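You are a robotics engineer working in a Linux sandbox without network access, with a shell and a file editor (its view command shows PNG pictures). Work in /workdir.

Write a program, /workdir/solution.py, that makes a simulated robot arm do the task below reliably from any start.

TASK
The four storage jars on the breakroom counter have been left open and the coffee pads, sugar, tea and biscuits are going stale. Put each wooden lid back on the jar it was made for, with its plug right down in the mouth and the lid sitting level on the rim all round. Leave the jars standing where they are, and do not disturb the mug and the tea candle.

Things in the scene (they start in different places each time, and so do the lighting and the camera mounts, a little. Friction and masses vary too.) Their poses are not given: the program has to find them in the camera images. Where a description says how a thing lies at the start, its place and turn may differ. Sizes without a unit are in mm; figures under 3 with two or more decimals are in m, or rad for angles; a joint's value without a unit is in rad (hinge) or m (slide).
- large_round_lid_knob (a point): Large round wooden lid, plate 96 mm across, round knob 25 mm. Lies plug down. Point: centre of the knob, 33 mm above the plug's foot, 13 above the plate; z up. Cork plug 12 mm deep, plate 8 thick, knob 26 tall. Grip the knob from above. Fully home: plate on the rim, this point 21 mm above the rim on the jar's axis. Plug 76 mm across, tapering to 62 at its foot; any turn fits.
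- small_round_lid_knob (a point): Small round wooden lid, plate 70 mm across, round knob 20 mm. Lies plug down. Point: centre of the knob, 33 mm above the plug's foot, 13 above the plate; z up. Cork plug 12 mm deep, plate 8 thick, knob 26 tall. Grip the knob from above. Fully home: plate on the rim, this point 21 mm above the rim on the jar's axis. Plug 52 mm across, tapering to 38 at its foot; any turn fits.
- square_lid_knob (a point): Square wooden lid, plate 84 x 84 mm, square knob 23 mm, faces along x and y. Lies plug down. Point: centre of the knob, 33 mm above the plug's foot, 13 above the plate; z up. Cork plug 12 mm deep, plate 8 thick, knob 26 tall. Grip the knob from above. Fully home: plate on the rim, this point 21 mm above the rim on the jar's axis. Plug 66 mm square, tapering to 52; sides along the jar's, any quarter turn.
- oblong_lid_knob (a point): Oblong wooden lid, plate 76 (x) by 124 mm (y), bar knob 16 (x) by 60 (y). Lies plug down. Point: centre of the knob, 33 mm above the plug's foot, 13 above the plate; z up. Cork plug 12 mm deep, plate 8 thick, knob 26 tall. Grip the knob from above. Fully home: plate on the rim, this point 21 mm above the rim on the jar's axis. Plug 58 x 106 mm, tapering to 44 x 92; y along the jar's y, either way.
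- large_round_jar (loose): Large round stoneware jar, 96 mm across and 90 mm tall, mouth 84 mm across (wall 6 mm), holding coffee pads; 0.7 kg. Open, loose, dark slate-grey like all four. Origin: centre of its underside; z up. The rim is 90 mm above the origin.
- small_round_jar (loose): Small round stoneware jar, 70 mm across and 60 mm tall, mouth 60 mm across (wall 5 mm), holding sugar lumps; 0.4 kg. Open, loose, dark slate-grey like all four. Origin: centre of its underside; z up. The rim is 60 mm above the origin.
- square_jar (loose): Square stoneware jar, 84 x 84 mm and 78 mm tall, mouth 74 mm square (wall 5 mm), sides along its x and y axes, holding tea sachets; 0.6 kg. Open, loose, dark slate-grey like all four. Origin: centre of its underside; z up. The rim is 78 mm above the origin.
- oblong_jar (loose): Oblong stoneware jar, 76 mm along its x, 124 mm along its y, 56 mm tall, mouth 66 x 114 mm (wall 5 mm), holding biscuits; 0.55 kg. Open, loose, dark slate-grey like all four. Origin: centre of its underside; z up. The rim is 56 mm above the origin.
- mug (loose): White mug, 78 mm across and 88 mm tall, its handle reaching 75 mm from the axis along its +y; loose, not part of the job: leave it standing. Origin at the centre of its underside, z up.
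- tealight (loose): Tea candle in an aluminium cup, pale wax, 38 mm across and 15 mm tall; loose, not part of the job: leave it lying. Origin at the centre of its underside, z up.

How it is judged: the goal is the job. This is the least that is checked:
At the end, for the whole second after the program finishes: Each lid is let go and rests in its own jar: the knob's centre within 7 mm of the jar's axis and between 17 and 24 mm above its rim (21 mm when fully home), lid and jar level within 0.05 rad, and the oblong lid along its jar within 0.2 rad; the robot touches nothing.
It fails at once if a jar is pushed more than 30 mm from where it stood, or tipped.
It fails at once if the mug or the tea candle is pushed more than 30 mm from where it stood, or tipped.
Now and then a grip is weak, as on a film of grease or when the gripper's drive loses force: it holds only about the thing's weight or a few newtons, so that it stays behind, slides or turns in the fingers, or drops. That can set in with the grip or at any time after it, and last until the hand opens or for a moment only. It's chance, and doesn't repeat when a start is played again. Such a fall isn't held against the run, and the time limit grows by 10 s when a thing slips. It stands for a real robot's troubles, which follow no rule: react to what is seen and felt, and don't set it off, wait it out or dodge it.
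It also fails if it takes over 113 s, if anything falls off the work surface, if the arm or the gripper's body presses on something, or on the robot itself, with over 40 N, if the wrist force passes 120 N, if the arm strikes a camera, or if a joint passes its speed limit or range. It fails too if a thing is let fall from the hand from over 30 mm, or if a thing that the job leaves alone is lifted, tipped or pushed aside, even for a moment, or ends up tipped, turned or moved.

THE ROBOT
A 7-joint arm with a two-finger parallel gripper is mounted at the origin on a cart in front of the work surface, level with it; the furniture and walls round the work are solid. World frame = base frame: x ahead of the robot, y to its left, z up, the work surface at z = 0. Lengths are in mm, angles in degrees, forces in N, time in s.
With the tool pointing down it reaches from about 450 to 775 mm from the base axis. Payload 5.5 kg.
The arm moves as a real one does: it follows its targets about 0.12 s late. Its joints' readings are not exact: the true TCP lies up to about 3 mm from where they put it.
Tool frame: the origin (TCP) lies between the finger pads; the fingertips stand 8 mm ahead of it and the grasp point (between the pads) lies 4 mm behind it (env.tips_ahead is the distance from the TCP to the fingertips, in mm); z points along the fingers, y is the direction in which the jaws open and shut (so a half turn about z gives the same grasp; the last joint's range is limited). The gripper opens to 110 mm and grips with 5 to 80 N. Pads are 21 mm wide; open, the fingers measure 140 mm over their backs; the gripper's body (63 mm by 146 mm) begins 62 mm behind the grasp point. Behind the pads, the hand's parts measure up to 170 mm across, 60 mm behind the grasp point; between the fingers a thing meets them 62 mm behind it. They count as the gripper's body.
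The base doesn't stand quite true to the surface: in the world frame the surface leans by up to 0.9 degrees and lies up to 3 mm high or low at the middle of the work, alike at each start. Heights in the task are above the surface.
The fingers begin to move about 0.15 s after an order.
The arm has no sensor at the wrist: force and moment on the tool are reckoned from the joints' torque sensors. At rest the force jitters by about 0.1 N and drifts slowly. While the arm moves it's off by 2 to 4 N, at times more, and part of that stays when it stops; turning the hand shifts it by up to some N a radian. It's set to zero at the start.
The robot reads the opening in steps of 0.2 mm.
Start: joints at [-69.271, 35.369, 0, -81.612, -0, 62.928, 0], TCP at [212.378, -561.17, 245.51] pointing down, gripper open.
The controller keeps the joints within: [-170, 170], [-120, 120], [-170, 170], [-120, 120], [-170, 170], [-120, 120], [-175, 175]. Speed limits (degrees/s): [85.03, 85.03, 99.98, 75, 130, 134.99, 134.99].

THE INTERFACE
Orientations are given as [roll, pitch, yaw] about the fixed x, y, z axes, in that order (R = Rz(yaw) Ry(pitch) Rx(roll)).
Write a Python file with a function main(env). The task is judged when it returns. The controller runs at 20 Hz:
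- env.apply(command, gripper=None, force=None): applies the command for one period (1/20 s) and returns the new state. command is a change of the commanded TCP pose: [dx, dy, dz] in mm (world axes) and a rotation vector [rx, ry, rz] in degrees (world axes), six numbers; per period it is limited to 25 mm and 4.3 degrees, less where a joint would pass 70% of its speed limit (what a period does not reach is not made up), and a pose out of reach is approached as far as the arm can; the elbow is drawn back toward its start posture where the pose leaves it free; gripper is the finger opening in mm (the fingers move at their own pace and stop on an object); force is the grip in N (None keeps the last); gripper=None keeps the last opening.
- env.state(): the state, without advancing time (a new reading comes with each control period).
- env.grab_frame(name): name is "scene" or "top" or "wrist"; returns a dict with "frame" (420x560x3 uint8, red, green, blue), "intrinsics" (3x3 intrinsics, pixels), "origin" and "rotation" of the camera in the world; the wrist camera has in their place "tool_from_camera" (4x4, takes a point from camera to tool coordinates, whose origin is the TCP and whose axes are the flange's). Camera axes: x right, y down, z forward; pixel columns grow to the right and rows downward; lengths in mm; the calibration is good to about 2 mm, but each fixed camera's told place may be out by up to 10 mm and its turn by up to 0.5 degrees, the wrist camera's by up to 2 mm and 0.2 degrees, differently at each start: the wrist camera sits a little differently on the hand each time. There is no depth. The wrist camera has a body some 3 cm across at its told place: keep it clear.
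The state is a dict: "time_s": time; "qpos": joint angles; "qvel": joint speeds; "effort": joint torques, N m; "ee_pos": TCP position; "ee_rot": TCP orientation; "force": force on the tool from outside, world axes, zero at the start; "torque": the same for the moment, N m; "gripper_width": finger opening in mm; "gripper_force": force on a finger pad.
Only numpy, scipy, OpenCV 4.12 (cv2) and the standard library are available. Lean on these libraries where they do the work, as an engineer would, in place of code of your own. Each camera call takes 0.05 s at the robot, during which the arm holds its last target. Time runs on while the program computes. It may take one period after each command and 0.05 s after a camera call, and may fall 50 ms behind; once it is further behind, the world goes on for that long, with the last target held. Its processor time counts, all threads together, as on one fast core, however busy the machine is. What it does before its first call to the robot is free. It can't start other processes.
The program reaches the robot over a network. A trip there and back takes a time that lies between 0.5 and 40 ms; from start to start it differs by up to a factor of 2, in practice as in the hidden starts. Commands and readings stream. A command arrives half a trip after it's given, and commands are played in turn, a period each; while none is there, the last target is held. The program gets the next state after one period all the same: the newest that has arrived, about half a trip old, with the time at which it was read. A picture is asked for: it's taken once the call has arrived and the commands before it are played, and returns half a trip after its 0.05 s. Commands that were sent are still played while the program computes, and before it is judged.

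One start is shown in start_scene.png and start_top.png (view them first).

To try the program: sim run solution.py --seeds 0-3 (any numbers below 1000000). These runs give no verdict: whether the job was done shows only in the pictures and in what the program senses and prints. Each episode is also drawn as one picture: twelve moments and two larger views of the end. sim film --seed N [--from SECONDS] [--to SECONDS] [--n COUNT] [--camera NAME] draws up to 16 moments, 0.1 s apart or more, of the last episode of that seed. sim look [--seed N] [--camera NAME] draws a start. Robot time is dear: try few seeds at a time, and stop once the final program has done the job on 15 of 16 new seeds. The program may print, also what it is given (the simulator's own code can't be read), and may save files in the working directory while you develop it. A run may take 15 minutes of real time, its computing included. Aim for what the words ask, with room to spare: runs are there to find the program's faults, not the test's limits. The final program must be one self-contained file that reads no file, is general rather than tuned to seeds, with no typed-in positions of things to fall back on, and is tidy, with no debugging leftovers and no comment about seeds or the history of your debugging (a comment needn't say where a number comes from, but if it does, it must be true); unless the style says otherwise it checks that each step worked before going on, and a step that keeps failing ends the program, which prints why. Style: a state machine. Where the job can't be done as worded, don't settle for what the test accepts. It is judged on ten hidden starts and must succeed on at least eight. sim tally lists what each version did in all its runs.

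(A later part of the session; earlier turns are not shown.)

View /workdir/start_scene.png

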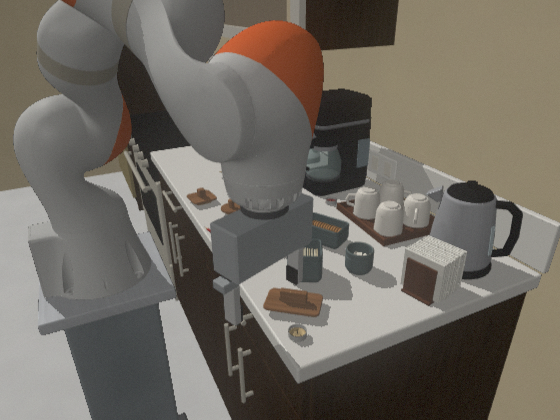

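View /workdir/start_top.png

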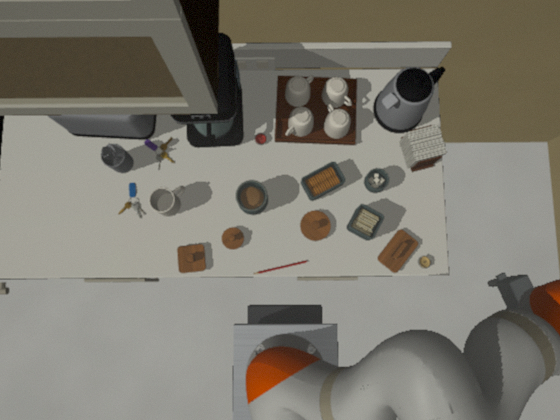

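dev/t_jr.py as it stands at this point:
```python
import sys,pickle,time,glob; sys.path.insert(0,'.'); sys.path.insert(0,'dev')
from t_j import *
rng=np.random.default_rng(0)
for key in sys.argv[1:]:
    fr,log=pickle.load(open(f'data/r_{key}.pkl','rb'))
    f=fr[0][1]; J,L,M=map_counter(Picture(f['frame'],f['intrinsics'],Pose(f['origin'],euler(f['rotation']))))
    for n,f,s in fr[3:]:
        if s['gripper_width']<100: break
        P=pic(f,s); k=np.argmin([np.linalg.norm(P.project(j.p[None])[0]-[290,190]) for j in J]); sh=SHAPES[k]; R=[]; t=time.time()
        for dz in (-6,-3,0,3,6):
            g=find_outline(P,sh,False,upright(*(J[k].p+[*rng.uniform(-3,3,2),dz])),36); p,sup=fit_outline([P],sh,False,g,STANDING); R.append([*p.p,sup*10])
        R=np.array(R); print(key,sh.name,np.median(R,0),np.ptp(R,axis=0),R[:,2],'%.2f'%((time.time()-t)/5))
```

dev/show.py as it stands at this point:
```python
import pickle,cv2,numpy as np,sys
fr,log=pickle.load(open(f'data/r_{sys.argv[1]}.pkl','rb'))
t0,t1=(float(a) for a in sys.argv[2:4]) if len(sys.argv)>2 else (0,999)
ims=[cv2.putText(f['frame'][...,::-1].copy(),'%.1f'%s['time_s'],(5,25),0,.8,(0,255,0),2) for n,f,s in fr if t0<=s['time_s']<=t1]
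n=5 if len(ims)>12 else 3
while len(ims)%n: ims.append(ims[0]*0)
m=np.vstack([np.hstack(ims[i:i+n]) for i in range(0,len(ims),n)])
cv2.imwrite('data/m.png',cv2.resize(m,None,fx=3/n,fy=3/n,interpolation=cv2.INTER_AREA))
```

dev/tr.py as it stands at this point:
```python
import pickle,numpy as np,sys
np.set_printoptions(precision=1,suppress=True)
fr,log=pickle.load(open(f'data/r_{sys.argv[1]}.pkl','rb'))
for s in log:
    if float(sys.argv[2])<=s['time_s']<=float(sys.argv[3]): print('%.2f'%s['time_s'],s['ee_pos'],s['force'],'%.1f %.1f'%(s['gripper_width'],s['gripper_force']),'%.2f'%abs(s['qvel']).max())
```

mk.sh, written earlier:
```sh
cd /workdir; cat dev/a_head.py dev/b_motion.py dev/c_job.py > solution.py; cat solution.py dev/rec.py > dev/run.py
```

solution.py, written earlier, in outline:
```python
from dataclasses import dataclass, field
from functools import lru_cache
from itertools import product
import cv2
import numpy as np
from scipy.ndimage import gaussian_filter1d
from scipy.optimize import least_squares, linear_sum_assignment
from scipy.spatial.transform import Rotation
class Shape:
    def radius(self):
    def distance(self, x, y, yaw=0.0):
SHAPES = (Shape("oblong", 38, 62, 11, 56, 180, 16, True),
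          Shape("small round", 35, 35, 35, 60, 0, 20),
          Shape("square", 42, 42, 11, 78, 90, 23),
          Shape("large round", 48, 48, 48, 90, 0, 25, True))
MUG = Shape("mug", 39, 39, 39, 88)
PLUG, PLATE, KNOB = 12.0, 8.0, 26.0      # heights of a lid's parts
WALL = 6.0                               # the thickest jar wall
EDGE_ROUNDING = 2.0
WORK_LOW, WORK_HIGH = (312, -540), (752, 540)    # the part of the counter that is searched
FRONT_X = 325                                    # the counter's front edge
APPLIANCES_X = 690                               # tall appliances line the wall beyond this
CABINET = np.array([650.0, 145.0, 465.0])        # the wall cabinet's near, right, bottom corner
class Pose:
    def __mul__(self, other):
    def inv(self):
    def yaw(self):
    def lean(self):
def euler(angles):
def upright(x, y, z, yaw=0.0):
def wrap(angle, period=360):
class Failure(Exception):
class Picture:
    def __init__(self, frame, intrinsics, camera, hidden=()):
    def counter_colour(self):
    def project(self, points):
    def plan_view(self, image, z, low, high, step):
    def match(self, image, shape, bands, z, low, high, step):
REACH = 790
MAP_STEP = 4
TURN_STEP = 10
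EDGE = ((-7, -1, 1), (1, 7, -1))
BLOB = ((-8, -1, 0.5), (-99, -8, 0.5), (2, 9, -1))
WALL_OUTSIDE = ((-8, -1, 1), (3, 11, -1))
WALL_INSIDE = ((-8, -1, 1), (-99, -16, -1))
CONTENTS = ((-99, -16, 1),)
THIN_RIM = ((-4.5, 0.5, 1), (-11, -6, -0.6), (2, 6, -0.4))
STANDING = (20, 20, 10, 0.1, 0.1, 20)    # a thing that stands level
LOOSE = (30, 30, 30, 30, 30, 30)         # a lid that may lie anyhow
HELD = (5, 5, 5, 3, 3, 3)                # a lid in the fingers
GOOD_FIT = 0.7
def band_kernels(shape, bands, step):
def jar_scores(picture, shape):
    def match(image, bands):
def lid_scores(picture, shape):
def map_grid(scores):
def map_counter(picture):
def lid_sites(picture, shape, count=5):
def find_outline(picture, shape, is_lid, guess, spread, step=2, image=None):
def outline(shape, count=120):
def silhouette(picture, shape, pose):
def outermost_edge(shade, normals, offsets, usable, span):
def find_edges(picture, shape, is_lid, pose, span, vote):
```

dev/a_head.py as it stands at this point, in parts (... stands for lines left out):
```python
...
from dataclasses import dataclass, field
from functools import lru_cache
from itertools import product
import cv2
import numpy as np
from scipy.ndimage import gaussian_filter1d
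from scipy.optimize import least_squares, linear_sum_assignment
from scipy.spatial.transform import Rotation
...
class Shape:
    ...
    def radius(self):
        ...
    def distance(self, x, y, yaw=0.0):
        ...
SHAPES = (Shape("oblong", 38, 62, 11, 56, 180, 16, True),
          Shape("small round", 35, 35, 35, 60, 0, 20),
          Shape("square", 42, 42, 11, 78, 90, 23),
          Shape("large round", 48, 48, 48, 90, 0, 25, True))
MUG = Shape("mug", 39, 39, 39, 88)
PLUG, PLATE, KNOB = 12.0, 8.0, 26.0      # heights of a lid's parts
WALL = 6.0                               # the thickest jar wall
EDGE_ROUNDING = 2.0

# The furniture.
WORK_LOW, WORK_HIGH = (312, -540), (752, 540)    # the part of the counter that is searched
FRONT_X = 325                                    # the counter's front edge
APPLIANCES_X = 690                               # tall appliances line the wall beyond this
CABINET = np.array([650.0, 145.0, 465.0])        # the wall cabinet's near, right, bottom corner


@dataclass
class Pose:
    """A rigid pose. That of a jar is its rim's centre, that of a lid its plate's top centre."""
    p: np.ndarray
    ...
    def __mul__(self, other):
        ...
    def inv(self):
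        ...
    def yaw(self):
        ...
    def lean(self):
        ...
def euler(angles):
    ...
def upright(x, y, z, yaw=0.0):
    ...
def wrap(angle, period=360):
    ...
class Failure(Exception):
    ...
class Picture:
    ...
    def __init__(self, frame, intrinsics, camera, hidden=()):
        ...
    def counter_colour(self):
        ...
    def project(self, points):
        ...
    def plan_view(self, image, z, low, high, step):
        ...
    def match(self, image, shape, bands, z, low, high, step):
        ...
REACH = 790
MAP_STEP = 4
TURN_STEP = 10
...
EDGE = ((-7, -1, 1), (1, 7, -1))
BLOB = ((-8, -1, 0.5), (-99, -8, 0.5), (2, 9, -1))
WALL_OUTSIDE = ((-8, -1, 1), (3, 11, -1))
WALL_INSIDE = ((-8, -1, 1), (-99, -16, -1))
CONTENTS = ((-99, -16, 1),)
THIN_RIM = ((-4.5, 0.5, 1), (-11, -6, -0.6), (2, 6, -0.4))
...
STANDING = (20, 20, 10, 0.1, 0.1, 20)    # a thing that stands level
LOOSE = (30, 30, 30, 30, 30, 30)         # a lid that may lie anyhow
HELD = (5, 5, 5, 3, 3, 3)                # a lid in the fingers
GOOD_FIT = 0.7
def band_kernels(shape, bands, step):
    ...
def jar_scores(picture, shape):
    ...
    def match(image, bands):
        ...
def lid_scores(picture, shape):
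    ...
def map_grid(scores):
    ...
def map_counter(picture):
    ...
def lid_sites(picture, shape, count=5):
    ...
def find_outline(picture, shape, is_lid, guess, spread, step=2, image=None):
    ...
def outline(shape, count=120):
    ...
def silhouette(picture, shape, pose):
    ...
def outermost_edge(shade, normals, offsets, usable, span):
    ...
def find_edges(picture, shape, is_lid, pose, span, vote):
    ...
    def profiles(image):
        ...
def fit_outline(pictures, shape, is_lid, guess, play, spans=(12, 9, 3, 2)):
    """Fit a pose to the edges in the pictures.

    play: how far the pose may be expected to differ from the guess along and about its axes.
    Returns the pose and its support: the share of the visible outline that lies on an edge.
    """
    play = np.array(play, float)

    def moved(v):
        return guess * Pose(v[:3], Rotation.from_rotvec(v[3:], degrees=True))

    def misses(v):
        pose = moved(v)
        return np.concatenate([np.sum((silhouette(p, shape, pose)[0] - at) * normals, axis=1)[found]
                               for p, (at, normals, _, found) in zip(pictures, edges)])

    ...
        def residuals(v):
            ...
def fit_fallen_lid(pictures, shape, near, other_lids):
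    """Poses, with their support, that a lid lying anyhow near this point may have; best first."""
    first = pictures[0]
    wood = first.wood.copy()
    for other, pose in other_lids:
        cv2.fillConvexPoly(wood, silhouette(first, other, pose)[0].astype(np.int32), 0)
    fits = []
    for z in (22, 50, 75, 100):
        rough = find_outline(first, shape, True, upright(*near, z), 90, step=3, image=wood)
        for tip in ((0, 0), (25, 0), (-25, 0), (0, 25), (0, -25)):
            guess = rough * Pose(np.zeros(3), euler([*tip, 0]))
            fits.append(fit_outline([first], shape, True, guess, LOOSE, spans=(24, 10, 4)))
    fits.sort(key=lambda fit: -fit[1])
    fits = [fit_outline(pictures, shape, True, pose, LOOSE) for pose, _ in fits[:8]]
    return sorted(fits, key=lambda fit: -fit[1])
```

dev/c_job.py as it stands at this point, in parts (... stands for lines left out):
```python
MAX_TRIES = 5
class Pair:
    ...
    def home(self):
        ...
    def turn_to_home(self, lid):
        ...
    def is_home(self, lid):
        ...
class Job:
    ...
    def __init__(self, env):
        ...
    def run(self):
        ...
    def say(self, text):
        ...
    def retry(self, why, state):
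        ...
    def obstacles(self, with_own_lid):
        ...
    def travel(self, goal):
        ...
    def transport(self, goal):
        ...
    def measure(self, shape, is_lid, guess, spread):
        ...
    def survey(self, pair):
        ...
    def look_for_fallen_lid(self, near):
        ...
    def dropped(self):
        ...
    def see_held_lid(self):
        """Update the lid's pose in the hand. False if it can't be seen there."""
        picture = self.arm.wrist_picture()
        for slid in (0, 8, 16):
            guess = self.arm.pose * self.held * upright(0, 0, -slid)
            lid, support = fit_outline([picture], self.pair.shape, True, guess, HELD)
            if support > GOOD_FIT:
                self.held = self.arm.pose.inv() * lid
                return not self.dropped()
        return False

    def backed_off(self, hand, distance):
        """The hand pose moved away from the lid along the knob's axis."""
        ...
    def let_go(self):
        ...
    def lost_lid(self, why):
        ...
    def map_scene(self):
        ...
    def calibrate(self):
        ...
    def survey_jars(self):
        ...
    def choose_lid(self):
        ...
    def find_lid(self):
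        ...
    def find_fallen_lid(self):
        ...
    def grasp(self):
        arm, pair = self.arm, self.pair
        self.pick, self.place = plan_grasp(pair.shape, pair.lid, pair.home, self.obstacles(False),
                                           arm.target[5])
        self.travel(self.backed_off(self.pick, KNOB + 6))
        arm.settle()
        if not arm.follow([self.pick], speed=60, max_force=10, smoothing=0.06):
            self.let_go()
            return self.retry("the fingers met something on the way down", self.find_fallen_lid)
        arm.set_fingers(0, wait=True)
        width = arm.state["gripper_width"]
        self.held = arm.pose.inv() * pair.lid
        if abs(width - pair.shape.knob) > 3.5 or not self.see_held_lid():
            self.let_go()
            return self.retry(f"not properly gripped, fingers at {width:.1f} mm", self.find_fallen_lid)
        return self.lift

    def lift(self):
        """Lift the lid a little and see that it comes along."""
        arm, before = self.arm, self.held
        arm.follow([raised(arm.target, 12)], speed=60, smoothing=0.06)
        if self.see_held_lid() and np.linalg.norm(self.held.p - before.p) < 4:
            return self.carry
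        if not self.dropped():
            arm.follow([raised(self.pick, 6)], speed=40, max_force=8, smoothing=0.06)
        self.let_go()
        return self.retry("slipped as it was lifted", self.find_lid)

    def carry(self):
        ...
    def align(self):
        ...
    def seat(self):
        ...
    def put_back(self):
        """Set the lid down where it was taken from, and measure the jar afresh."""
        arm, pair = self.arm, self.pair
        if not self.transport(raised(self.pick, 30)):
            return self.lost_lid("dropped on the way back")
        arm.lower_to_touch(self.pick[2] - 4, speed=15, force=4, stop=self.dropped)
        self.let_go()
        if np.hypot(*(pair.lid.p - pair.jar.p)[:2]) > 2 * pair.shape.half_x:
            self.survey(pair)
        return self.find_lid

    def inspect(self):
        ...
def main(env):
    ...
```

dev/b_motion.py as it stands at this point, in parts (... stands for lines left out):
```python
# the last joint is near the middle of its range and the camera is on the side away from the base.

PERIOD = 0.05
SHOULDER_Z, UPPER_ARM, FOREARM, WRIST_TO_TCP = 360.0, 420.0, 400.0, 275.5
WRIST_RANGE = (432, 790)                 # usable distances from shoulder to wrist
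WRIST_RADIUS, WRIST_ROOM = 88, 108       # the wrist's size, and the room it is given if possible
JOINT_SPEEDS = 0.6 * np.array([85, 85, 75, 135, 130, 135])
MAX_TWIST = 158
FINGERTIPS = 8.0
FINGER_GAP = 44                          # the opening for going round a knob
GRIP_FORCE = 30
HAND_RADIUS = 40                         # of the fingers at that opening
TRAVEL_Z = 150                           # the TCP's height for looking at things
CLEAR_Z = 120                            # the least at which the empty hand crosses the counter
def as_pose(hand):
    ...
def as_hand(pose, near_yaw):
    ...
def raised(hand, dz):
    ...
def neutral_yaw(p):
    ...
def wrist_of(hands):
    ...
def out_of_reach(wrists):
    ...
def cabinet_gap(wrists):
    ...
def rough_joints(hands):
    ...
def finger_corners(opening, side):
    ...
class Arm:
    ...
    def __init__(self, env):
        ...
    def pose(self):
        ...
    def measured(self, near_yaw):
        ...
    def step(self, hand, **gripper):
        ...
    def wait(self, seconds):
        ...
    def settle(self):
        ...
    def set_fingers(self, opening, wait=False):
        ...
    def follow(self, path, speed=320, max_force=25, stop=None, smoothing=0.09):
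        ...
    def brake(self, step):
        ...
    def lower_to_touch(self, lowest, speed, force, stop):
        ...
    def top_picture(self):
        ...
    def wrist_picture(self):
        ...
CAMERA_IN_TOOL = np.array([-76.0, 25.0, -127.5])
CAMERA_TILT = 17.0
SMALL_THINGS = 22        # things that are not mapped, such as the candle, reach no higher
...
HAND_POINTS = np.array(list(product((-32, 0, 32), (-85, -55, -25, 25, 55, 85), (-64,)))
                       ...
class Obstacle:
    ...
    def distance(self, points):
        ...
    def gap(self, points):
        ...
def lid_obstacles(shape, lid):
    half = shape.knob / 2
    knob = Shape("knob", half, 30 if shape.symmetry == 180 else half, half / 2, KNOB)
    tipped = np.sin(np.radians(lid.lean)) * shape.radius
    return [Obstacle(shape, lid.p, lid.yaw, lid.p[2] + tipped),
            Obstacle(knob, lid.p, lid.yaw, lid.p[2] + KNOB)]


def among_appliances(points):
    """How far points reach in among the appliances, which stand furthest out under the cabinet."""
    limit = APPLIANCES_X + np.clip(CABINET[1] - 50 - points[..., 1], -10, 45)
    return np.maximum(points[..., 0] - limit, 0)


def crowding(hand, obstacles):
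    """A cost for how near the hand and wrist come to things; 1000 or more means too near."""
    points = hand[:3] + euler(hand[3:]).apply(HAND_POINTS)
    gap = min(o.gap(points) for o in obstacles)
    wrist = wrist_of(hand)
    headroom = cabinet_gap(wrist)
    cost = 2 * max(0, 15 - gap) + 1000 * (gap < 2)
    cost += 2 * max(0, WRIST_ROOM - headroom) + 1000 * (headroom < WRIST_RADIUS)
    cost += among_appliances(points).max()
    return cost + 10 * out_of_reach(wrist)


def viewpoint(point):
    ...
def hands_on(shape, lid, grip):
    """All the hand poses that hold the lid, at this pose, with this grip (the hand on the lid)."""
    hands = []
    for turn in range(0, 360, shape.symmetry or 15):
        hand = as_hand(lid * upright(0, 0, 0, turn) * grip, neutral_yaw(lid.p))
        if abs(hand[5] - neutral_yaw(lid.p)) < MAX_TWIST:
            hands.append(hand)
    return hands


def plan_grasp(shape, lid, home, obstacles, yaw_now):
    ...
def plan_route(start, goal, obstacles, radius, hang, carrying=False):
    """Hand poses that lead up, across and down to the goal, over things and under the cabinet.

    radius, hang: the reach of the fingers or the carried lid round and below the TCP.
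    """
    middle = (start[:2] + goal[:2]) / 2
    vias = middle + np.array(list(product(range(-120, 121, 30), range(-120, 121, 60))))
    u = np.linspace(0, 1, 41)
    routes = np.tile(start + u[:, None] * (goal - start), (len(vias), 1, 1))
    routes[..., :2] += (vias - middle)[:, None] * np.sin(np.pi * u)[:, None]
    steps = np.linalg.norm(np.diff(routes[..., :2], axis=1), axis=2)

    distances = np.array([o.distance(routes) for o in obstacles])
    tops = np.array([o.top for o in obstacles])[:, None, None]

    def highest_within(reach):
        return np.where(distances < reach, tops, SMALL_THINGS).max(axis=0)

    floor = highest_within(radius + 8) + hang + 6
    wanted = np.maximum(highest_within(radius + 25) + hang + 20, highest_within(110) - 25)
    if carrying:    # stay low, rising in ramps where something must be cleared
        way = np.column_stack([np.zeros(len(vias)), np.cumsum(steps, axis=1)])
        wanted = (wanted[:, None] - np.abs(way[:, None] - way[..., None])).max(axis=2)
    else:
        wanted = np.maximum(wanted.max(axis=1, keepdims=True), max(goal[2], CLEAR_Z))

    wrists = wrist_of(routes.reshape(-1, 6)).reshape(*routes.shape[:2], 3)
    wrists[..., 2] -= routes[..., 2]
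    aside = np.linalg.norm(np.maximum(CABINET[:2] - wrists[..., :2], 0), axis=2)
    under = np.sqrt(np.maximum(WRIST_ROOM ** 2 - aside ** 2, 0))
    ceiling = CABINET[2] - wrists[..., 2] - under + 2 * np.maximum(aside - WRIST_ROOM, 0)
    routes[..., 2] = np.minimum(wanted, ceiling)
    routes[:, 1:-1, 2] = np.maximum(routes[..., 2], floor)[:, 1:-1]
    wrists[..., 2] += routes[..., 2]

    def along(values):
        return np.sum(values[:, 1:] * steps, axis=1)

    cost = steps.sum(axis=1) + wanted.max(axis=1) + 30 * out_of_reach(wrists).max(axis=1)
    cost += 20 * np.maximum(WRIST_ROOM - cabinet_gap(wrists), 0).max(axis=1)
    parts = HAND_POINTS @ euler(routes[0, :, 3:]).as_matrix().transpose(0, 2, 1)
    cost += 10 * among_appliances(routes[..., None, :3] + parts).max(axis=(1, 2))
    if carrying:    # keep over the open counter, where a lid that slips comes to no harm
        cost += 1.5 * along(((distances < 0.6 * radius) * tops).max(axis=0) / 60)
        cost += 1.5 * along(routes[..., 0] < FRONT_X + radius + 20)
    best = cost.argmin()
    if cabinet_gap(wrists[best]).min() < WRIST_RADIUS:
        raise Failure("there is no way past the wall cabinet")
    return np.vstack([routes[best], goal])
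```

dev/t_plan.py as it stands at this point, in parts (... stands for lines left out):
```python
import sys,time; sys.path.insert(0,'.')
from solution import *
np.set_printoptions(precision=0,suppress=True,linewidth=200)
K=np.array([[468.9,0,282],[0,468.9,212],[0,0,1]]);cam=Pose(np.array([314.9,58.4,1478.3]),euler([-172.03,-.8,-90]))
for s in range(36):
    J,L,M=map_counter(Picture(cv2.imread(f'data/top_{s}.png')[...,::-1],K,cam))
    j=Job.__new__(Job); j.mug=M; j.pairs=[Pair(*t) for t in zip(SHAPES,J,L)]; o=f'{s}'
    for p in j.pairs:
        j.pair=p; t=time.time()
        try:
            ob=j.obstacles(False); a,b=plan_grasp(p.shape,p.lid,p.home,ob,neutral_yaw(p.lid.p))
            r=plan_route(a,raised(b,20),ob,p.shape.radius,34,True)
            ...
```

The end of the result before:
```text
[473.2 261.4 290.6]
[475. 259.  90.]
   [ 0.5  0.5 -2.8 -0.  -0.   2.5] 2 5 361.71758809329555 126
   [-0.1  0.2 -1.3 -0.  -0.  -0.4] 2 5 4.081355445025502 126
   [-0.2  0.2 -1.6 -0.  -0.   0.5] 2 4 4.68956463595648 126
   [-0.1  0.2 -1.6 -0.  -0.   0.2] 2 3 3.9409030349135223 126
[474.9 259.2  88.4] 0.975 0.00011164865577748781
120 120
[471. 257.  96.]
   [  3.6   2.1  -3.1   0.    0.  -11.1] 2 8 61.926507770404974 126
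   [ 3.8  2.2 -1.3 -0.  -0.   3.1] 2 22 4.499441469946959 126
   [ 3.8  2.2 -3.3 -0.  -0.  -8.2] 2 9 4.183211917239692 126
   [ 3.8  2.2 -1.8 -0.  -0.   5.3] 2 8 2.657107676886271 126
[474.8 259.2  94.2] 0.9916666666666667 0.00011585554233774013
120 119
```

```bash
cd /workdir; python3 - <<'E'
s=open('dev/a_head.py').read()
s=s.replace('''    def moved(v):
        return guess * Pose(v[:3], Rotation.from_rotvec(v[3:], degrees=True))''','''    def moved(v):
        turn = v[3:] * [1, 1, bool(shape.symmetry)]      # a circle has no turn to measure
        return guess * Pose(v[:3], Rotation.from_rotvec(turn, degrees=True))''')
open('dev/a_head.py','w').write(s)
E
sh dev/mk.sh; python3 dev/t_jr.py 31867 30665 30963;  sim run dev/run.py --seeds 7,25,11,13
```

```text
31867 small round [ 543.1 -416.6   66.3    9.8] [0. 0. 0. 0.] [66.2 66.3 66.3 66.3 66.3] 0.09
31867 large round [ 488.1 -267.6   95.3    9.9] [0. 0. 0. 0.] [95.3 95.3 95.3 95.3 95.3] 0.08
31867 large round [ 488.1 -267.7   95.3    9.9] [0. 0. 0. 0.] [95.3 95.3 95.3 95.3 95.3] 0.06
31867 large round [ 488.2 -267.7   95.3    9.9] [0. 0. 0. 0.] [95.3 95.3 95.3 95.3 95.3] 0.06
31867 oblong [ 603.7 -162.9   59.9    8.6] [0. 0. 0. 0.] [59.9 59.9 59.9 59.9 59.9] 0.15
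31867 square [628.3 102.4  78.4  10. ] [0. 0. 0. 0.] [78.4 78.4 78.4 78.4 78.4] 0.10
30665 small round [ 442.3 -311.5   65.9   10. ] [0. 0. 0. 0.] [65.9 65.9 65.9 65.9 65.9] 0.09
30665 oblong [ 633.6 -248.8   61.8    9.6] [0. 0. 0. 0.] [61.8 61.8 61.8 61.8 61.8] 0.14
30665 square [598.7 -16.9  80.8   9.9] [0. 0. 0. 0.] [80.8 80.8 80.8 80.8 80.8] 0.12
30665 large round [579.6 238.7  89.4   9.8] [0. 0. 0. 0.] [89.4 89.4 89.4 89.4 89.4] 0.08
30665 large round [579.6 238.6  89.4   9.8] [0. 0. 0. 0.] [89.4 89.4 89.4 89.4 89.4] 0.09
30665 large round [579.9 238.6  89.4   9.9] [0. 0. 0. 0.] [89.4 89.4 89.4 89.4 89.4] 0.10
30963 oblong [ 461.8 -408.9   63.4    9.9] [0. 0. 0. 0.] [63.4 63.4 63.4 63.4 63.4] 0.17
30963 square [ 513.6 -269.2   83.2   10. ] [0. 0. 0. 0.] [83.2 83.2 83.2 83.2 83.2] 0.12
30963 small round [584.  -70.2  60.8   9.8] [0. 0. 0. 0.] [60.8 60.8 60.8 60.8 60.8] 0.07
30963 large round [474.9 259.2  88.4   9.9] [0. 0. 0. 0.] [88.4 88.4 88.4 88.4 88.4] 0.07
seed 7: ran (61.25 s, 1.17 s of it while the program computed)
  peaks (forces smoothed over 0.04 s; joint_speed as a share of its limit): {'wrist_N': 14.83, 'joint_speed': 0.64}
  printed:
    [ 10.3 s] jars measured; the counter leans by 0.9 degrees
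         touch 1.0 pitch 25 twist -34 [639. 129.  82.] q7 40 [-1.1 -0.2  0. ]
    [ 23.1 s] oblong lid: on its jar, [-0.2  0.8  0.2] mm from dead centre
         touch 0.0 pitch 0 twist -1 [599.  16.  81.] q7 4 [-1.1 -0.2  0. ]
    [ 35.9 s] small round lid: on its jar, [1.5 0.3 0.2] mm from dead centre
         touch -1.2 pitch -8 twist 7 [ 566. -281.  106.] q7 -6 [-1.1 -0.2  0. ]
    [ 47.6 s] square lid: on its jar, [ 1.1 -0.7  0.1] mm from dead centre
         touch -0.8 pitch 1 twist -1 [ 451. -439.  119.] q7 -0 [-1.1 -0.2  0. ]
    [ 59.7 s] large round lid: on its jar, [ 0.7 -0.7 -0.5] mm from dead centre
    [ 59.7 s] all four jars are closed
    rec 30993 Lsm1.00 Lsm1.00 Jla1.00 Jsq0.99 Jsm1.00 Job1.00 Lob1.00 Hob0.94 Hob0.94 Hob0.94 Lob1.00 Lsm1.00 Hsm1.00 Hsm1.00 Hsm0.89 Lsm1.00 Lsq1.00 Hsq0.97 Hsq1.00 Hsq0.96 Lsq0.97 Lla1.00 Hla1.00 Hla1.00 Hla0.92 Lla1.00
    [ 69.  54.  41. 116.  23.  65.  86.]
seed 25: ran (62.5 s, 0.9 s of it while the program computed)
  peaks (forces smoothed over 0.04 s; joint_speed as a share of its limit): {'wrist_N': 23.32, 'joint_speed': 0.6}
  printed:
    [ 10.4 s] jars measured; the counter leans by 0.9 degrees
         touch -0.7 pitch -0 twist 43 [ 534. -440.   85.] q7 -44 [-1.  -1.4  0. ]
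    [ 24.1 s] oblong lid: on its jar, [ 1.  -0.6 -0. ] mm from dead centre
         touch 0.7 pitch -1 twist 2 [507. 274.  78.] q7 0 [-1.  -1.4  0. ]
    [ 36.5 s] small round lid: on its jar, [1.1 1.1 1.7] mm from dead centre
         touch -0.6 pitch 1 twist -30 [ 476. -289.  106.] q7 31 [-1.  -1.4  0. ]
    [ 49.4 s] square lid: on its jar, [ 1.3 -0.8  0.3] mm from dead centre
         touch -0.8 pitch -0 twist 7 [631. -73. 113.] q7 -5 [-1.  -1.4  0. ]
    [ 61.1 s] large round lid: on its jar, [ 1.2  0.  -0.5] mm from dead centre
    [ 61.1 s] all four jars are closed
    rec 29270 Lsq0.97 Lsq0.99 Job1.00 Jsq1.00 Jla0.96 Jsm1.00 Lob1.00 Hob0.96 Hob0.95 Hob0.97 Lob1.00 Lsm1.00 Hsm1.00 Hsm1.00 Hsm0.93 Lsm1.00 Lsq0.92 Hsq0.96 Hsq0.96 Hsq1.00 Lsq1.00 Lla0.98 Hla1.00 Hla0.99 Hla0.85 Lla1.00
    [ 69.  58.  23. 116.  22.  63.  70.]
seed 11: ran (64.91 s, 1.11 s of it while the program computed)
  peaks (forces smoothed over 0.04 s; joint_speed as a share of its limit): {'wrist_N': 21.08, 'joint_speed': 0.6}
  printed:
    [ 11.2 s] jars measured; the counter leans by 0.7 degrees
         touch -0.4 pitch -1 twist 39 [449. 277.  76.] q7 -37 [-1.8  0.8  0. ]
    [ 27.2 s] oblong lid: on its jar, [ 1.4  0.4 -0.2] mm from dead centre
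         touch 0.9 pitch 0 twist 6 [ 414. -297.   85.] q7 -9 [-1.8  0.8  0. ]
    [ 38.6 s] small round lid: on its jar, [ 1.  -1.  -0.2] mm from dead centre
         touch -0.8 pitch -0 twist 34 [ 633. -254.  104.] q7 -34 [-1.8  0.8  0. ]
    [ 52.0 s] square lid: on its jar, [ 1.6 -0.8  0.1] mm from dead centre
         touch -0.4 pitch -0 twist 2 [538. -16. 112.] q7 -2 [-1.8  0.8  0. ]
    [ 63.5 s] large round lid: on its jar, [ 1.2 -0.3 -0.4] mm from dead centre
    [ 63.5 s] all four jars are closed
    rec 28705 Lob0.97 Lob0.85 Jsm1.00 Jsq1.00 Jla1.00 Job1.00 Lob1.00 Hob0.93 Hob0.96 Hob0.97 Lob1.00 Lsm0.98 Hsm1.00 Hsm1.00 Hsm0.94 Lsm1.00 Lsq1.00 Hsq0.95 Hsq0.95 Hsq0.97 Lsq1.00 Lla0.97 Hla1.00 Hla1.00 Hla0.86 Lla1.00
    [ 69.  56.  20. 116.  19.  63. 103.]
seed 13: ran (63.93 s, 1.03 s of it while the program computed)
  peaks (forces smoothed over 0.04 s; joint_speed as a share of its limit): {'wrist_N': 17.53, 'joint_speed': 0.6}
  printed:
    [ 10.7 s] jars measured; the counter leans by 0.8 degrees
         touch -0.8 pitch -1 twist 63 [589. 208.  78.] q7 -58 [0.1 1.1 0. ]
    [ 24.8 s] oblong lid: on its jar, [ 0.9  0.4 -0. ] mm from dead centre
         touch 0.3 pitch -0 twist -3 [590.  32.  81.] q7 3 [0.1 1.1 0. ]
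    [ 36.8 s] small round lid: on its jar, [ 1.7  0.2 -0.1] mm from dead centre
         touch -0.8 pitch -0 twist 45 [ 554. -413.  108.] q7 -46 [0.1 1.1 0. ]
    [ 50.4 s] square lid: on its jar, [ 0.9 -0.7 -0.1] mm from dead centre
         touch -0.7 pitch -0 twist 10 [ 562. -103.  114.] q7 -9 [0.1 1.1 0. ]
    [ 62.5 s] large round lid: on its jar, [ 1.1 -0.4 -0.4] mm from dead centre
    [ 62.5 s] all four jars are closed
    rec 31209 Lob0.99 Lob1.00 Jsq1.00 Jla1.00 Jsm1.00 Job1.00 Lob1.00 Hob0.96 Hob0.96 Hob0.97 Lob1.00 Lsm1.00 Hsm1.00 Hsm1.00 Hsm0.95 Lsm0.85 Lsq1.00 Hsq0.96 Hsq0.96 Hsq0.96 Lsq1.00 Lla1.00 Hla1.00 Hla1.00 Hla0.87 Lla1.00
    [ 69.  56.  19. 117.  15.  63.  60.]
seed 7 drawn, picture: /workdir/pics/film_10_7.png
seed 11 drawn, picture: /workdir/pics/film_10_11.png
seed 13 drawn, picture: /workdir/pics/film_10_13.png
seed 25 drawn, picture: /workdir/pics/film_10_25.png
4 run
```

```bash
cd /workdir; cat > dev/inj.py <<'E'

_tr=Job.transport
_done=set()
def _transport(self,goal):
    arm=self.arm; rng=np.random.default_rng(int(abs(self.pair.jar.p[0])))
    name=self.pair.shape.name
    if name in _done or arm.state['time_s']>80: return _tr(self,goal)
    _done.add(name)
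    D=np.hypot(*(goal-arm.target)[:2]); at=rng.uniform(0.05,0.8)*D; st=[0]; step=arm.step
    def s2(hand,**g):
        if st[0]==0 and np.hypot(*(goal-hand)[:2])<at+25:
            g=dict(gripper=self.pair.shape.knob+5); st[0]=1; print('   INJECT',name,hand[:3].round(),'left',round(at),'t',arm.state['time_s'])
        elif 0<st[0]<5:
            st[0]+=1
            if st[0]==5: g=dict(gripper=0)
        step(hand,**g)
    arm.step=s2
    try:
        r=_tr(self,goal); arm.wait(0.3); return r and not self.dropped()
    finally: del arm.step
Job.transport=_transport
E
echo 'cat solution.py dev/inj.py dev/rec.py > dev/runinj.py' >> dev/mk.sh; sh dev/mk.sh; sim run dev/runinj.py --seeds 2,3
```

```text
seed 2: ran (100.22 s, 2.79 s of it while the program computed)
  peaks (forces smoothed over 0.04 s; joint_speed as a share of its limit): {'wrist_N': 54.74, 'joint_speed': 0.53}
  printed:
    [ 10.4 s] jars measured; the counter leans by 0.8 degrees
       INJECT oblong [437.  58. 146.] left 419 t 17.3833
    [ 18.9 s] oblong lid: dropped on the way
         loose [395.3   1.5  20.7] [0.03 0.01 1.  ] 0.89
         loose [395.3   1.6  20.7] [0.03 0.01 1.  ] 0.89
         loose [395.3   1.6  20.7] [0.03 0.01 1.  ] 0.89
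         loose [395.3   1.6  20.7] [0.03 0.01 1.  ] 0.89
         loose [395.3   1.6  20.7] [0.03 0.01 1.  ] 0.89
         loose [395.3   1.6  20.7] [0.03 0.01 1.  ] 0.89
         loose [395.3   1.5  20.7] [0.03 0.01 1.  ] 0.89
         loose [395.3   1.6  20.7] [0.03 0.01 1.  ] 0.89
    [ 21.3 s] oblong lid: found at [395.   2.  21.] mm, leaning by 2 degrees
    [ 28.8 s] oblong lid: has turned in the fingers
         touch -4.4 pitch -24 twist -78 [396.   2.  38.] q7 45 [-2.2  0.9  0. ]
    [ 46.1 s] oblong lid: has turned in the fingers
         touch -4.3 pitch -23 twist -77 [397.   3.  39.] q7 43 [-2.2  0.9  0. ]
    [ 63.4 s] oblong lid: has turned in the fingers
         touch -6.4 pitch -23 twist -77 [398.   3.  37.] q7 43 [-2.2  0.9  0. ]
    [ 81.3 s] oblong lid: has turned in the fingers
         touch -4.3 pitch -23 twist -77 [400.   3.  40.] q7 44 [-2.2  0.9  0. ]
    [ 98.8 s] oblong lid: has turned in the fingers
    Stopped: the oblong lid keeps failing: has turned in the fingers
    rec 29967 Lla0.99 Lla0.97 Job1.00 Jsm0.99 Jsq0.88 Jla0.99 Lob1.00 Hob0.96 Hob0.95 Hob0.87 Hob0.82 Hob0.57 Hob0.57 Hob0.44 Job0.98 Lob0.94 Hob0.92 Hob0.82 Hob0.57 Hob0.54 Hob0.47 Job0.99 Lob0.96 Hob0.95 Hob0.81 Hob0.57 Hob0.55 Hob0.48 Job0.98 Lob0.96 Hob0.95 Hob0.78 Hob0.57 Hob0.55 Hob0.48 Job0.98 Lob0.97 Hob0.96 Hob0.83 Hob0.57 Hob0.55 Hob0.47
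    [ 69.  56.  19. 116.  31.  79.  58.]
seed 3: ran (92.55 s, 2.84 s of it while the program computed)
  peaks (forces smoothed over 0.04 s; joint_speed as a share of its limit): {'wrist_N': 14.42, 'joint_speed': 0.61}
  printed:
    [  9.9 s] jars measured; the counter leans by 0.7 degrees
       INJECT oblong [465. 181. 112.] left 75 t 15.8583
    [ 17.4 s] oblong lid: dropped on the way
         loose [578.  202.9 -12.3] [ 0.39 -0.08  0.92] 0.42
         loose [578.  203.  -12.4] [ 0.39 -0.08  0.92] 0.42
         loose [578.  203.  -12.4] [ 0.39 -0.08  0.92] 0.42
         loose [578.  203.  -12.4] [ 0.39 -0.08  0.92] 0.42
         loose [578.  203.  -12.4] [ 0.39 -0.08  0.92] 0.42
         loose [565.2 203.  -18.1] [-0.61 -0.21  0.77] 0.33
         loose [578.  202.9 -12.2] [ 0.39 -0.08  0.92] 0.42
         loose [565.4 203.2 -19.4] [-0.6  -0.21  0.77] 0.34
         loose [425.8 193.   19.7] [-0.    0.01  1.  ] 0.95
         loose [425.8 193.   19.7] [-0.    0.01  1.  ] 0.95
         loose [425.8 193.   19.7] [-0.    0.01  1.  ] 0.95
         loose [425.8 193.   19.7] [-0.    0.01  1.  ] 0.95
         loose [425.8 193.   19.7] [-0.    0.01  1.  ] 0.95
         loose [425.8 193.   19.7] [-0.    0.01  1.  ] 0.95
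         loose [425.8 193.   19.7] [-0.    0.01  1.  ] 0.95
         loose [425.8 193.   19.7] [-0.    0.01  1.  ] 0.95
    [ 28.2 s] oblong lid: found at [426. 193.  20.] mm, leaning by 1 degrees
         touch -0.8 pitch -0 twist -18 [563. 204.  77.] q7 16 [-0.3 -0.   0. ]
    [ 39.5 s] oblong lid: on its jar, [ 0.9  0.5 -0.1] mm from dead centre
       INJECT small round [498. -86. 115.] left 27 t 46.475
    [ 48.0 s] small round lid: dropped on the way
         loose [ 517.7 -120.1   77.6] [ 0.2  -0.46  0.86] 0.96
         loose [ 517.7 -120.1   77.6] [ 0.2  -0.46  0.86] 0.96
         loose [ 517.7 -120.1   77.6] [ 0.2  -0.46  0.86] 0.96
         loose [ 517.7 -120.1   77.6] [ 0.2  -0.46  0.86] 0.96
         loose [ 517.7 -120.1   77.6] [ 0.2  -0.46  0.86] 0.96
         loose [ 517.7 -120.1   77.6] [ 0.2  -0.46  0.86] 0.96
         loose [ 517.7 -120.1   77.6] [ 0.2  -0.46  0.86] 0.96
         loose [ 515.3 -114.1   78. ] [-0.1   0.29  0.95] 0.57
    [ 50.2 s] small round lid: found at [ 518. -120.   78.] mm, leaning by 30 degrees
         touch 2.1 pitch -4 twist -8 [ 525. -130.   87.] q7 9 [-0.3 -0.   0. ]
    [ 60.4 s] small round lid: on its jar, [ 1.7 -0.  -0.4] mm from dead centre
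       INJECT square [ 486. -285.  139.] left 18 t 66.4
    [ 67.9 s] square lid: dropped on the way
         loose [ 510.5 -278.    92.7] [ 0.02 -0.    1.  ] 0.88
         loose [ 510.5 -278.    92.7] [ 0.02 -0.    1.  ] 0.88
         loose [ 510.5 -278.    92.7] [ 0.02 -0.    1.  ] 0.88
         loose [ 510.5 -278.    92.7] [ 0.02 -0.    1.  ] 0.88
         loose [ 510.5 -278.    92.7] [ 0.02 -0.    1.  ] 0.88
         loose [ 510.5 -278.    92.7] [ 0.02 -0.    1.  ] 0.89
         loose [ 510.5 -278.    92.7] [ 0.02 -0.    1.  ] 0.89
         loose [ 510.5 -278.    92.7] [ 0.02 -0.    1.  ] 0.88
    [ 70.2 s] square lid: found at [ 510. -278.   93.] mm, leaning by 1 degrees
         touch -0.1 pitch 0 twist 4 [ 518. -275.  107.] q7 -4 [-0.3 -0.   0. ]
    [ 79.5 s] square lid: on its jar, [ 0.8 -0.5  0.1] mm from dead centre
         touch -0.7 pitch -0 twist 10 [ 641. -113.  114.] q7 -9 [-0.3 -0.   0. ]
    [ 91.2 s] large round lid: on its jar, [ 1.1 -0.1 -0.5] mm from dead centre
    [ 91.2 s] all four jars are closed
    rec 31441 Lsq0.98 Lsq1.00 Jsq0.96 Jsm0.97 Jla0.97 Job1.00 Lob0.91 Hob0.92 Hob0.97 Hob0.93 Hob0.95 Hob0.97 Lob1.00 Lsm0.97 Hsm1.00 Hsm1.00 Hsm0.83 Hsm0.84 Hsm0.97 Lsm1.00 Lsq0.98 Hsq0.96 Hsq0.96 Hsq0.94 Hsq0.94 Hsq0.96 Lsq0.97 Lla0.99 Hla1.00 Hla0.99 Hla0.78 Lla1.00
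    [ 69.  54.  26. 116.  23.  75.  52.]
seed 2 drawn, picture: /workdir/pics/film_12_2.png
seed 3 drawn, picture: /workdir/pics/film_12_3.png
2 run
```

```bash
cd /workdir; python3 dev/show.py 29967 19 47; python3 dev/tr.py 29967 31.5 36 | awk 'NR%2'
```

View /workdir/data/m.png

```text
31.51 [395.8   1.8  69.3] [ 0.6 -0.5 -2.1] 16.0 30.0 1.75
31.61 [395.8   1.7  68.1] [ 0.3 -0.2 -2.2] 16.0 30.0 1.99
31.71 [395.9   1.7  66.7] [ 0.2 -0.3 -1.3] 16.0 30.0 2.10
31.81 [395.9   1.7  65.2] [ 0.5  0.  -1.5] 16.0 30.0 2.17
31.91 [395.9   1.7  63.7] [-0.3  0.2 -1.7] 16.0 30.0 2.14
32.01 [395.9   1.7  62.2] [-0.9 -0.1 -2. ] 16.0 30.0 2.15
32.11 [395.9   1.7  60.7] [-0.1 -0.8 -2.4] 16.0 30.0 2.19
32.21 [395.9   1.7  59.2] [-0.3 -0.6 -1.9] 16.0 30.0 2.13
32.31 [395.9   1.7  57.7] [ 0.4 -0.7 -2. ] 16.0 30.0 2.15
32.41 [395.8   1.7  56.2] [-0.7 -1.5 -2.1] 16.0 30.0 2.17
32.51 [395.9   1.7  54.7] [-1.3 -1.6 -1.3] 16.0 30.0 2.15
32.61 [395.9   1.7  53.2] [-1.5 -1.9 -1.3] 16.0 30.0 2.22
32.71 [395.9   1.7  51.7] [-1.  -1.1 -1. ] 16.0 30.0 2.15
32.81 [395.9   1.7  50.2] [-0.4 -1.3 -1.5] 16.0 30.0 2.21
32.91 [395.9   1.7  48.7] [-0.5 -0.9 -1. ] 16.0 30.0 2.19
33.01 [395.9   1.7  47.2] [-0.3 -1.2 -1.2] 16.0 30.0 2.20
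33.11 [395.9   1.7  45.7] [-0.6 -1.2 -0.7] 16.0 30.0 2.18
33.21 [395.9   1.7  44.2] [-0.9 -1.6 -1.3] 16.0 30.0 2.16
33.31 [395.9   1.7  42.7] [-0.8 -1.7 -1. ] 16.0 30.0 2.14
33.41 [395.9   1.7  41.2] [-0.9 -1.2 -2.2] 16.0 30.0 2.11
33.51 [395.9   1.7  39.7] [-0.5 -0.8 -1.8] 16.0 30.0 2.18
33.61 [395.7   1.8  38.4] [ -8.9 -11.2  37.6] 16.0 30.1 1.36
33.71 [395.5   1.8  38.1] [-8.9 -9.6 36.8] 16.0 30.1 0.83
33.81 [395.7   1.8  38.3] [-2.4 -1.4  6. ] 16.0 29.9 0.80
33.91 [395.9   1.7  38.3] [-0.6 -1.9  0.1] 35.8 0.0 0.21
34.01 [395.9   1.7  38.3] [-0.5 -1.6 -0.1] 43.1 0.0 0.05
34.11 [395.9   1.8  38.3] [-0.4 -1.9 -0.1] 43.8 0.0 0.06
34.21 [395.9   1.8  38.3] [-0.4 -1.8 -0.1] 44.0 0.0 0.02
34.31 [395.9   1.8  38.3] [-0.6 -1.8 -0.4] 44.0 0.0 0.05
34.41 [395.9   1.8  38.5] [-0.3 -1.6 -1. ] 44.0 0.0 0.79
34.51 [395.9   1.8  41.1] [-0.6 -1.6 -2.3] 44.0 0.0 7.46
34.61 [396.1   1.9  48.8] [-0.7 -0.3 -1.2] 44.0 0.0 12.03
34.71 [396.5   1.9  55.6] [-0.3 -1.1 -0.7] 44.0 0.0 5.82
34.81 [396.5   1.9  57.8] [-0.6 -1.7 -1.7] 44.0 0.0 1.23
34.91 [396.5   1.9  58.4] [-0.5 -2.2 -2.4] 44.0 0.0 0.92
35.01 [396.4   2.   60.5] [-1.1 -1.5 -3.7] 44.0 0.0 6.10
35.11 [396.3   2.   69.6] [-0.2 -0.5 -5.6] 44.0 0.0 20.04
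35.21 [396.4   1.6  89.7] [ 0.5  0.3 -2.8] 44.0 0.0 33.17
35.31 [396.6  -1.1 115.4] [ 0.6  0.3 -0.5] 44.0 0.0 33.69
35.41 [396.1 -11.8 135.9] [-0.7  0.2  1.1] 44.0 0.0 23.00
35.51 [395.1 -33.4 146. ] [ 0.5  1.  -0.1] 44.0 0.0 33.02
35.61 [393.6 -62.3 149. ] [0.4 0.  0.3] 44.0 0.0 35.79
35.71 [392.  -93.7 149.6] [-0.3 -0.1 -0.5] 44.0 0.0 34.52
35.81 [ 390.4 -125.5  149.7] [ 0.8 -0.4 -0. ] 44.0 0.0 31.58
35.91 [ 388.8 -157.5  149.7] [ 1.5  0.8 -1.1] 44.0 0.0 35.01
```

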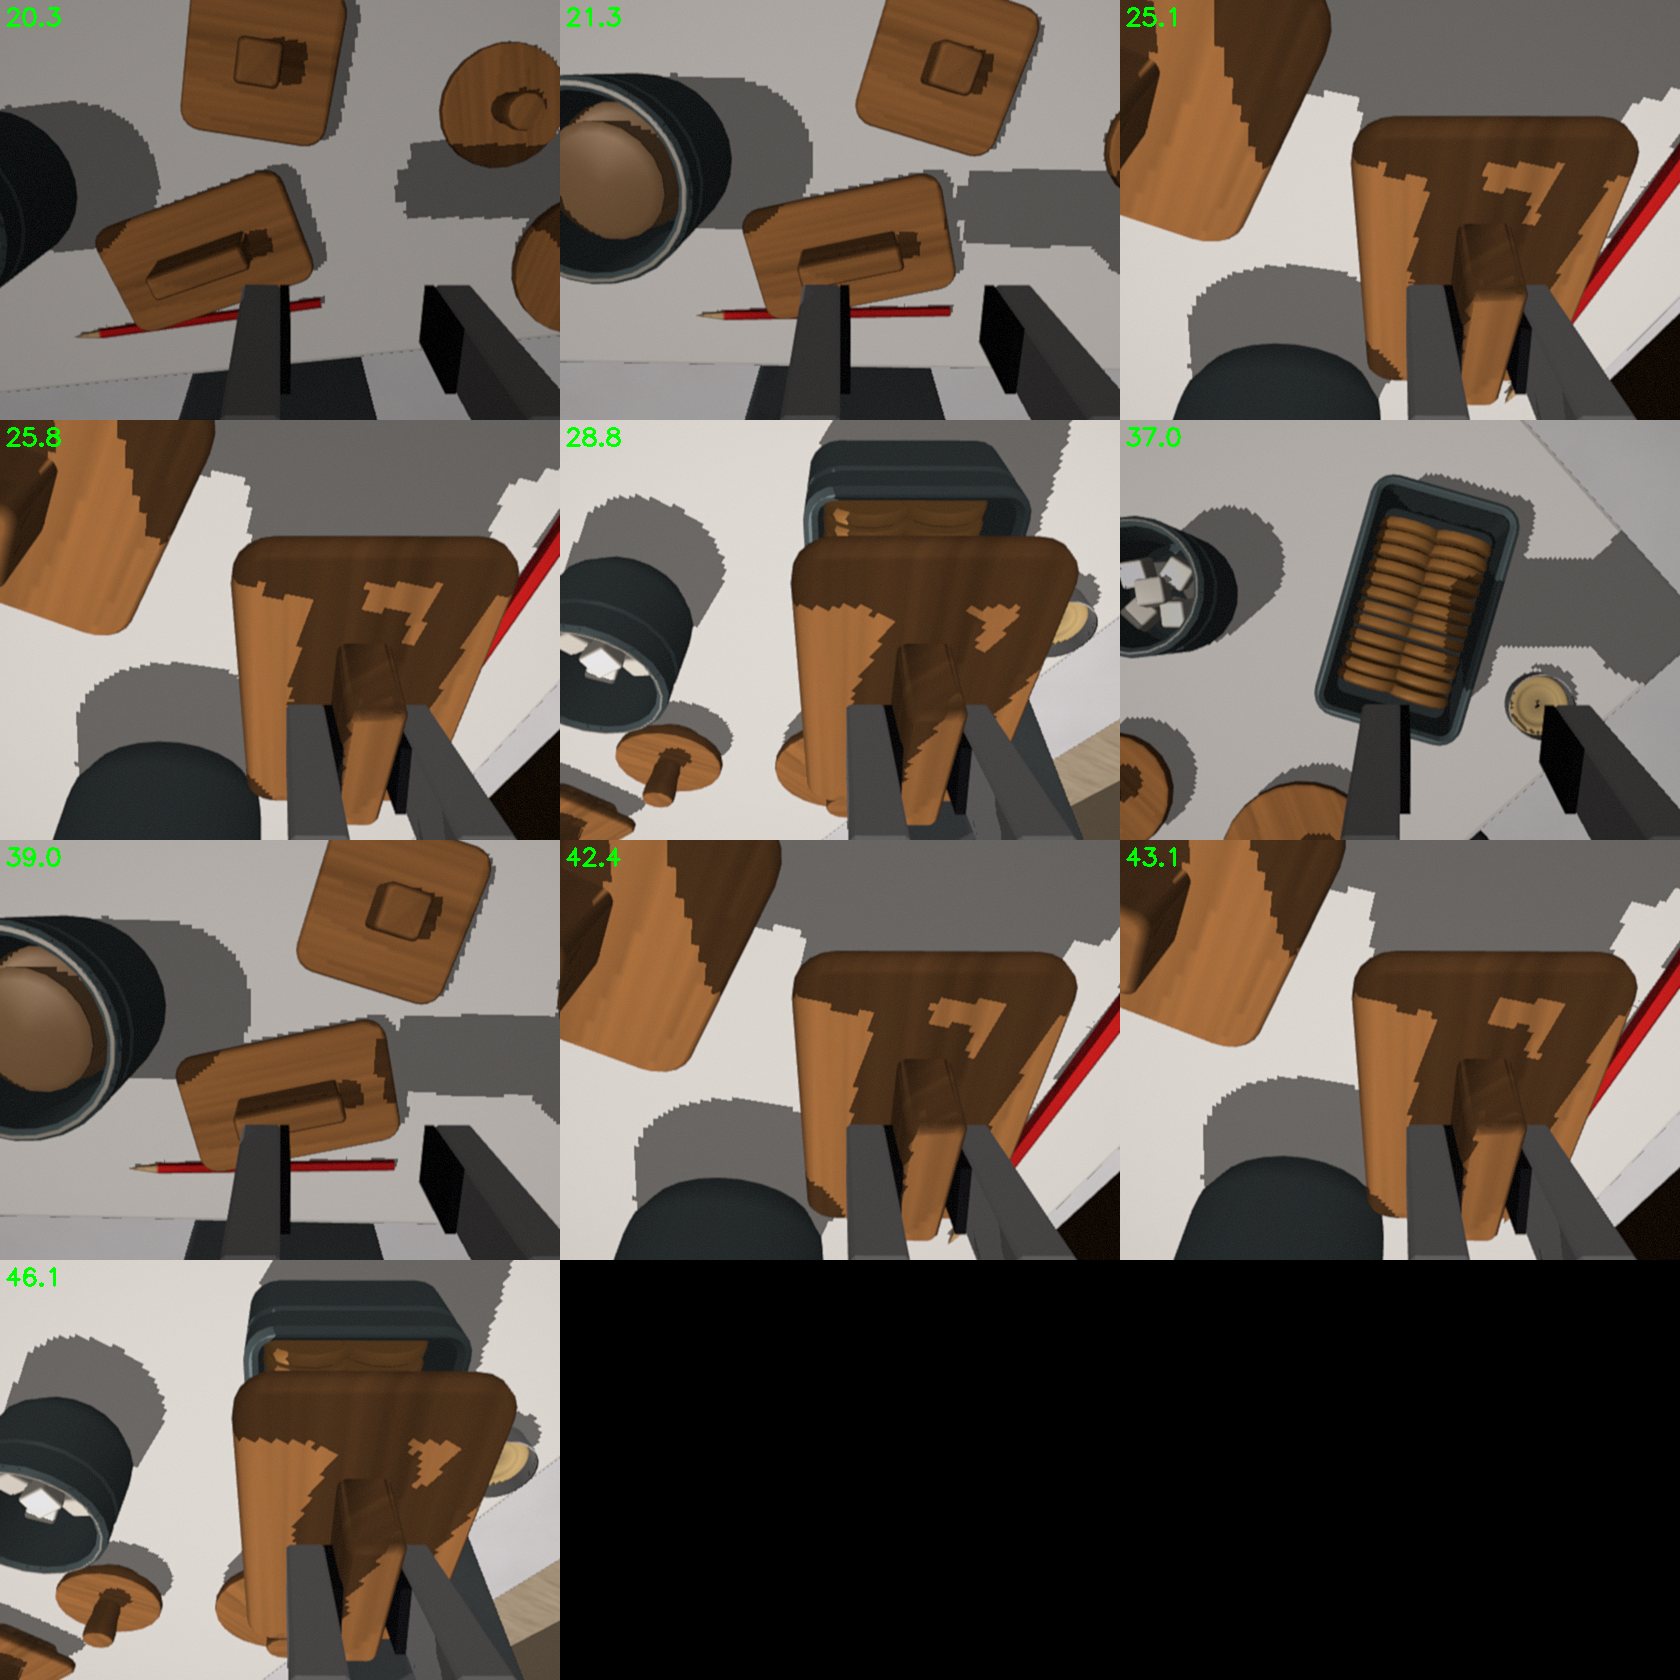

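```bash
cd /workdir; python3 - <<'E'
def rep(s,a,b):
    assert a in s,a
    return s.replace(a,b)
s=open('dev/c_job.py').read()
s=rep(s,'''            if support > GOOD_FIT:
                self.held = self.arm.pose.inv() * lid
                return not self.dropped()
''','''            if support > GOOD_FIT:
                self.held = self.arm.pose.inv() * lid
                return not self.dropped()
            # Brown things behind the lid hide part of its outline; the rest can show it unmoved.
            if not slid and support > 0.4 and np.linalg.norm(lid.p - guess.p) < 2:
                return not self.dropped()
''')
s=rep(s,"raised(self.pick, 30)):","raised(self.pick, 20)):")
s=rep(s,"speed=15, force=4","speed=8, force=4")
s=rep(s,"[self.pick], speed=60, max_force=10","[self.pick], speed=25, max_force=8")
s=rep(s,"self.backed_off(self.pick, KNOB + 6)","self.backed_off(self.pick, KNOB + 2)")
s=rep(s,"[raised(self.pick, 6)], speed=40","[raised(self.pick, 6)], speed=20")
open('dev/c_job.py','w').write(s)
s=open('dev/a_head.py').read()
s=rep(s,"upright(*near, z), 90,","upright(*near, z), 120,")
s=rep(s,"FRONT_X = 325                                    # the counter's front edge\n","FRONT_X, SIDE_Y = 325, -500                      # the counter's front and right edges\n")
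s=rep(s,"CABINET = np","CLUTTER_RADIUS, CLUTTER_Z = 720, 110             # other things stand this far out and this high\nCABINET = np")
open('dev/a_head.py','w').write(s)
s=open('dev/b_motion.py').read()
s=rep(s,'''    """How far points reach in among the appliances, which stand furthest out under the cabinet."""
    limit = APPLIANCES_X + np.clip(CABINET[1] - 50 - points[..., 1], -10, 45)
    return np.maximum(points[..., 0] - limit, 0)
''','''    """How far points reach in among the things at the back of the counter."""
    x, y, z = np.moveaxis(points, -1, 0)
    tall = x - APPLIANCES_X - np.clip(CABINET[1] - 50 - y, -10, 45)      # nearest under the cabinet
    low = np.minimum(np.hypot(x, y) - CLUTTER_RADIUS, CLUTTER_Z + 10 - z)
    return np.maximum(np.maximum(tall, low), 0)
''').replace("among_appliances","among_clutter")
s=rep(s,'''    if carrying:    # stay low''','''    far_out = np.hypot(routes[..., 0], routes[..., 1]) + radius > CLUTTER_RADIUS
    wanted = np.maximum(wanted, far_out * (CLUTTER_Z + hang + 5))
    if carrying:    # stay low''')
s=rep(s,'''        cost += 1.5 * along(routes[..., 0] < FRONT_X + radius + 20)
''','''        cost += 1.5 * along((routes[..., :2] - [FRONT_X, SIDE_Y]).min(axis=2) < radius + 20)
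        cost += along(far_out)
''')
s=rep(s,'''        if abs(hand[5] - neutral_yaw(lid.p)) < MAX_TWIST:
''','''        _, _, _, _, sideways, last = rough_joints(hand[None])[0]
        if abs(wrap(last - 180)) + abs(sideways) < MAX_TWIST:
''')
s=rep(s,"MAX_TWIST = 158","MAX_TWIST = 155")
open('dev/b_motion.py','w').write(s)
E
sh dev/mk.sh
cat > dev/t_plan.py <<'E'
import sys,time; sys.path.insert(0,'.')
from solution import *
np.set_printoptions(precision=0,suppress=True,linewidth=200)
K=np.array([[468.9,0,282],[0,468.9,212],[0,0,1]]);cam=Pose(np.array([314.9,58.4,1478.3]),euler([-172.03,-.8,-90]))
rng=np.random.default_rng(1); n=0; G=[];C=[];W=[];TW=[]
for s in range(36):
  J0,L0,M=map_counter(Picture(cv2.imread(f'data/top_{s}.png')[...,::-1],K,cam))
  for rep in range(4):
    d=np.r_[rng.uniform(-20,10),rng.uniform(-25,15),0]
    J=[upright(*(p.p+d),rng.uniform(0,180)) for p in J0]; L=[upright(*(p.p+d),rng.uniform(0,180)) for p in L0]
    j=Job.__new__(Job); j.mug=M; j.pairs=[Pair(*t) for t in zip(SHAPES,J,L)]; j.pair=None
    cur=[np.array([212,-561,245,180,0,110.7])]
    def go(g,ob,r,h,c=False):
        R=plan_route(cur[0],g,ob,r,h,c); cur[0]=g; w=wrist_of(R); G.append(cabinet_gap(w).min()); W.append(out_of_reach(w).max()); TW.append(np.abs(R[:,5]-neutral_yaw(R)).max())
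        C.append(max((h[:3]+euler(h[3:]).apply(HAND_POINTS))[:,0].max() for h in R if h[1]>60) if (R[:,1]>60).any() else 0)
    try:
      st='survey'
      for p in sorted(j.pairs,key=lambda p:p.jar.p[1]): go(viewpoint(p.jar.p),j.obstacles(True),73,8)
      for p in j.pairs:
        j.pair=p; st='view'; go(viewpoint(p.lid.p),j.obstacles(True),40,8)
        st='grasp';ob=j.obstacles(False); a,b=plan_grasp(p.shape,p.lid,p.home,ob,cur[0][5])
        go(raised(a,28),j.obstacles(True),40,8); cur[0]=raised(a,12)
        st='carry'; go(raised(b,20),ob,p.shape.radius,34,True); p.lid=p.home
        st='leave'; go(viewpoint(p.home.p),j.obstacles(True),40,8)
    except Failure as e: print(s,st,e,p.shape.name,p.jar.p,round(p.jar.yaw))
for a in(G,C,W,TW): print(np.percentile(a,[0,1,5,50,95,99,100]))
E
python3 dev/t_plan.py
```

```text
[ 96. 108. 111. 242. 536. 574. 602.]
[  0.   0.   0.   0. 666. 689. 729.]
[0. 0. 0. 0. 0. 3. 4.]
[  1.   2.   2.   5.  73. 101. 148.]
```

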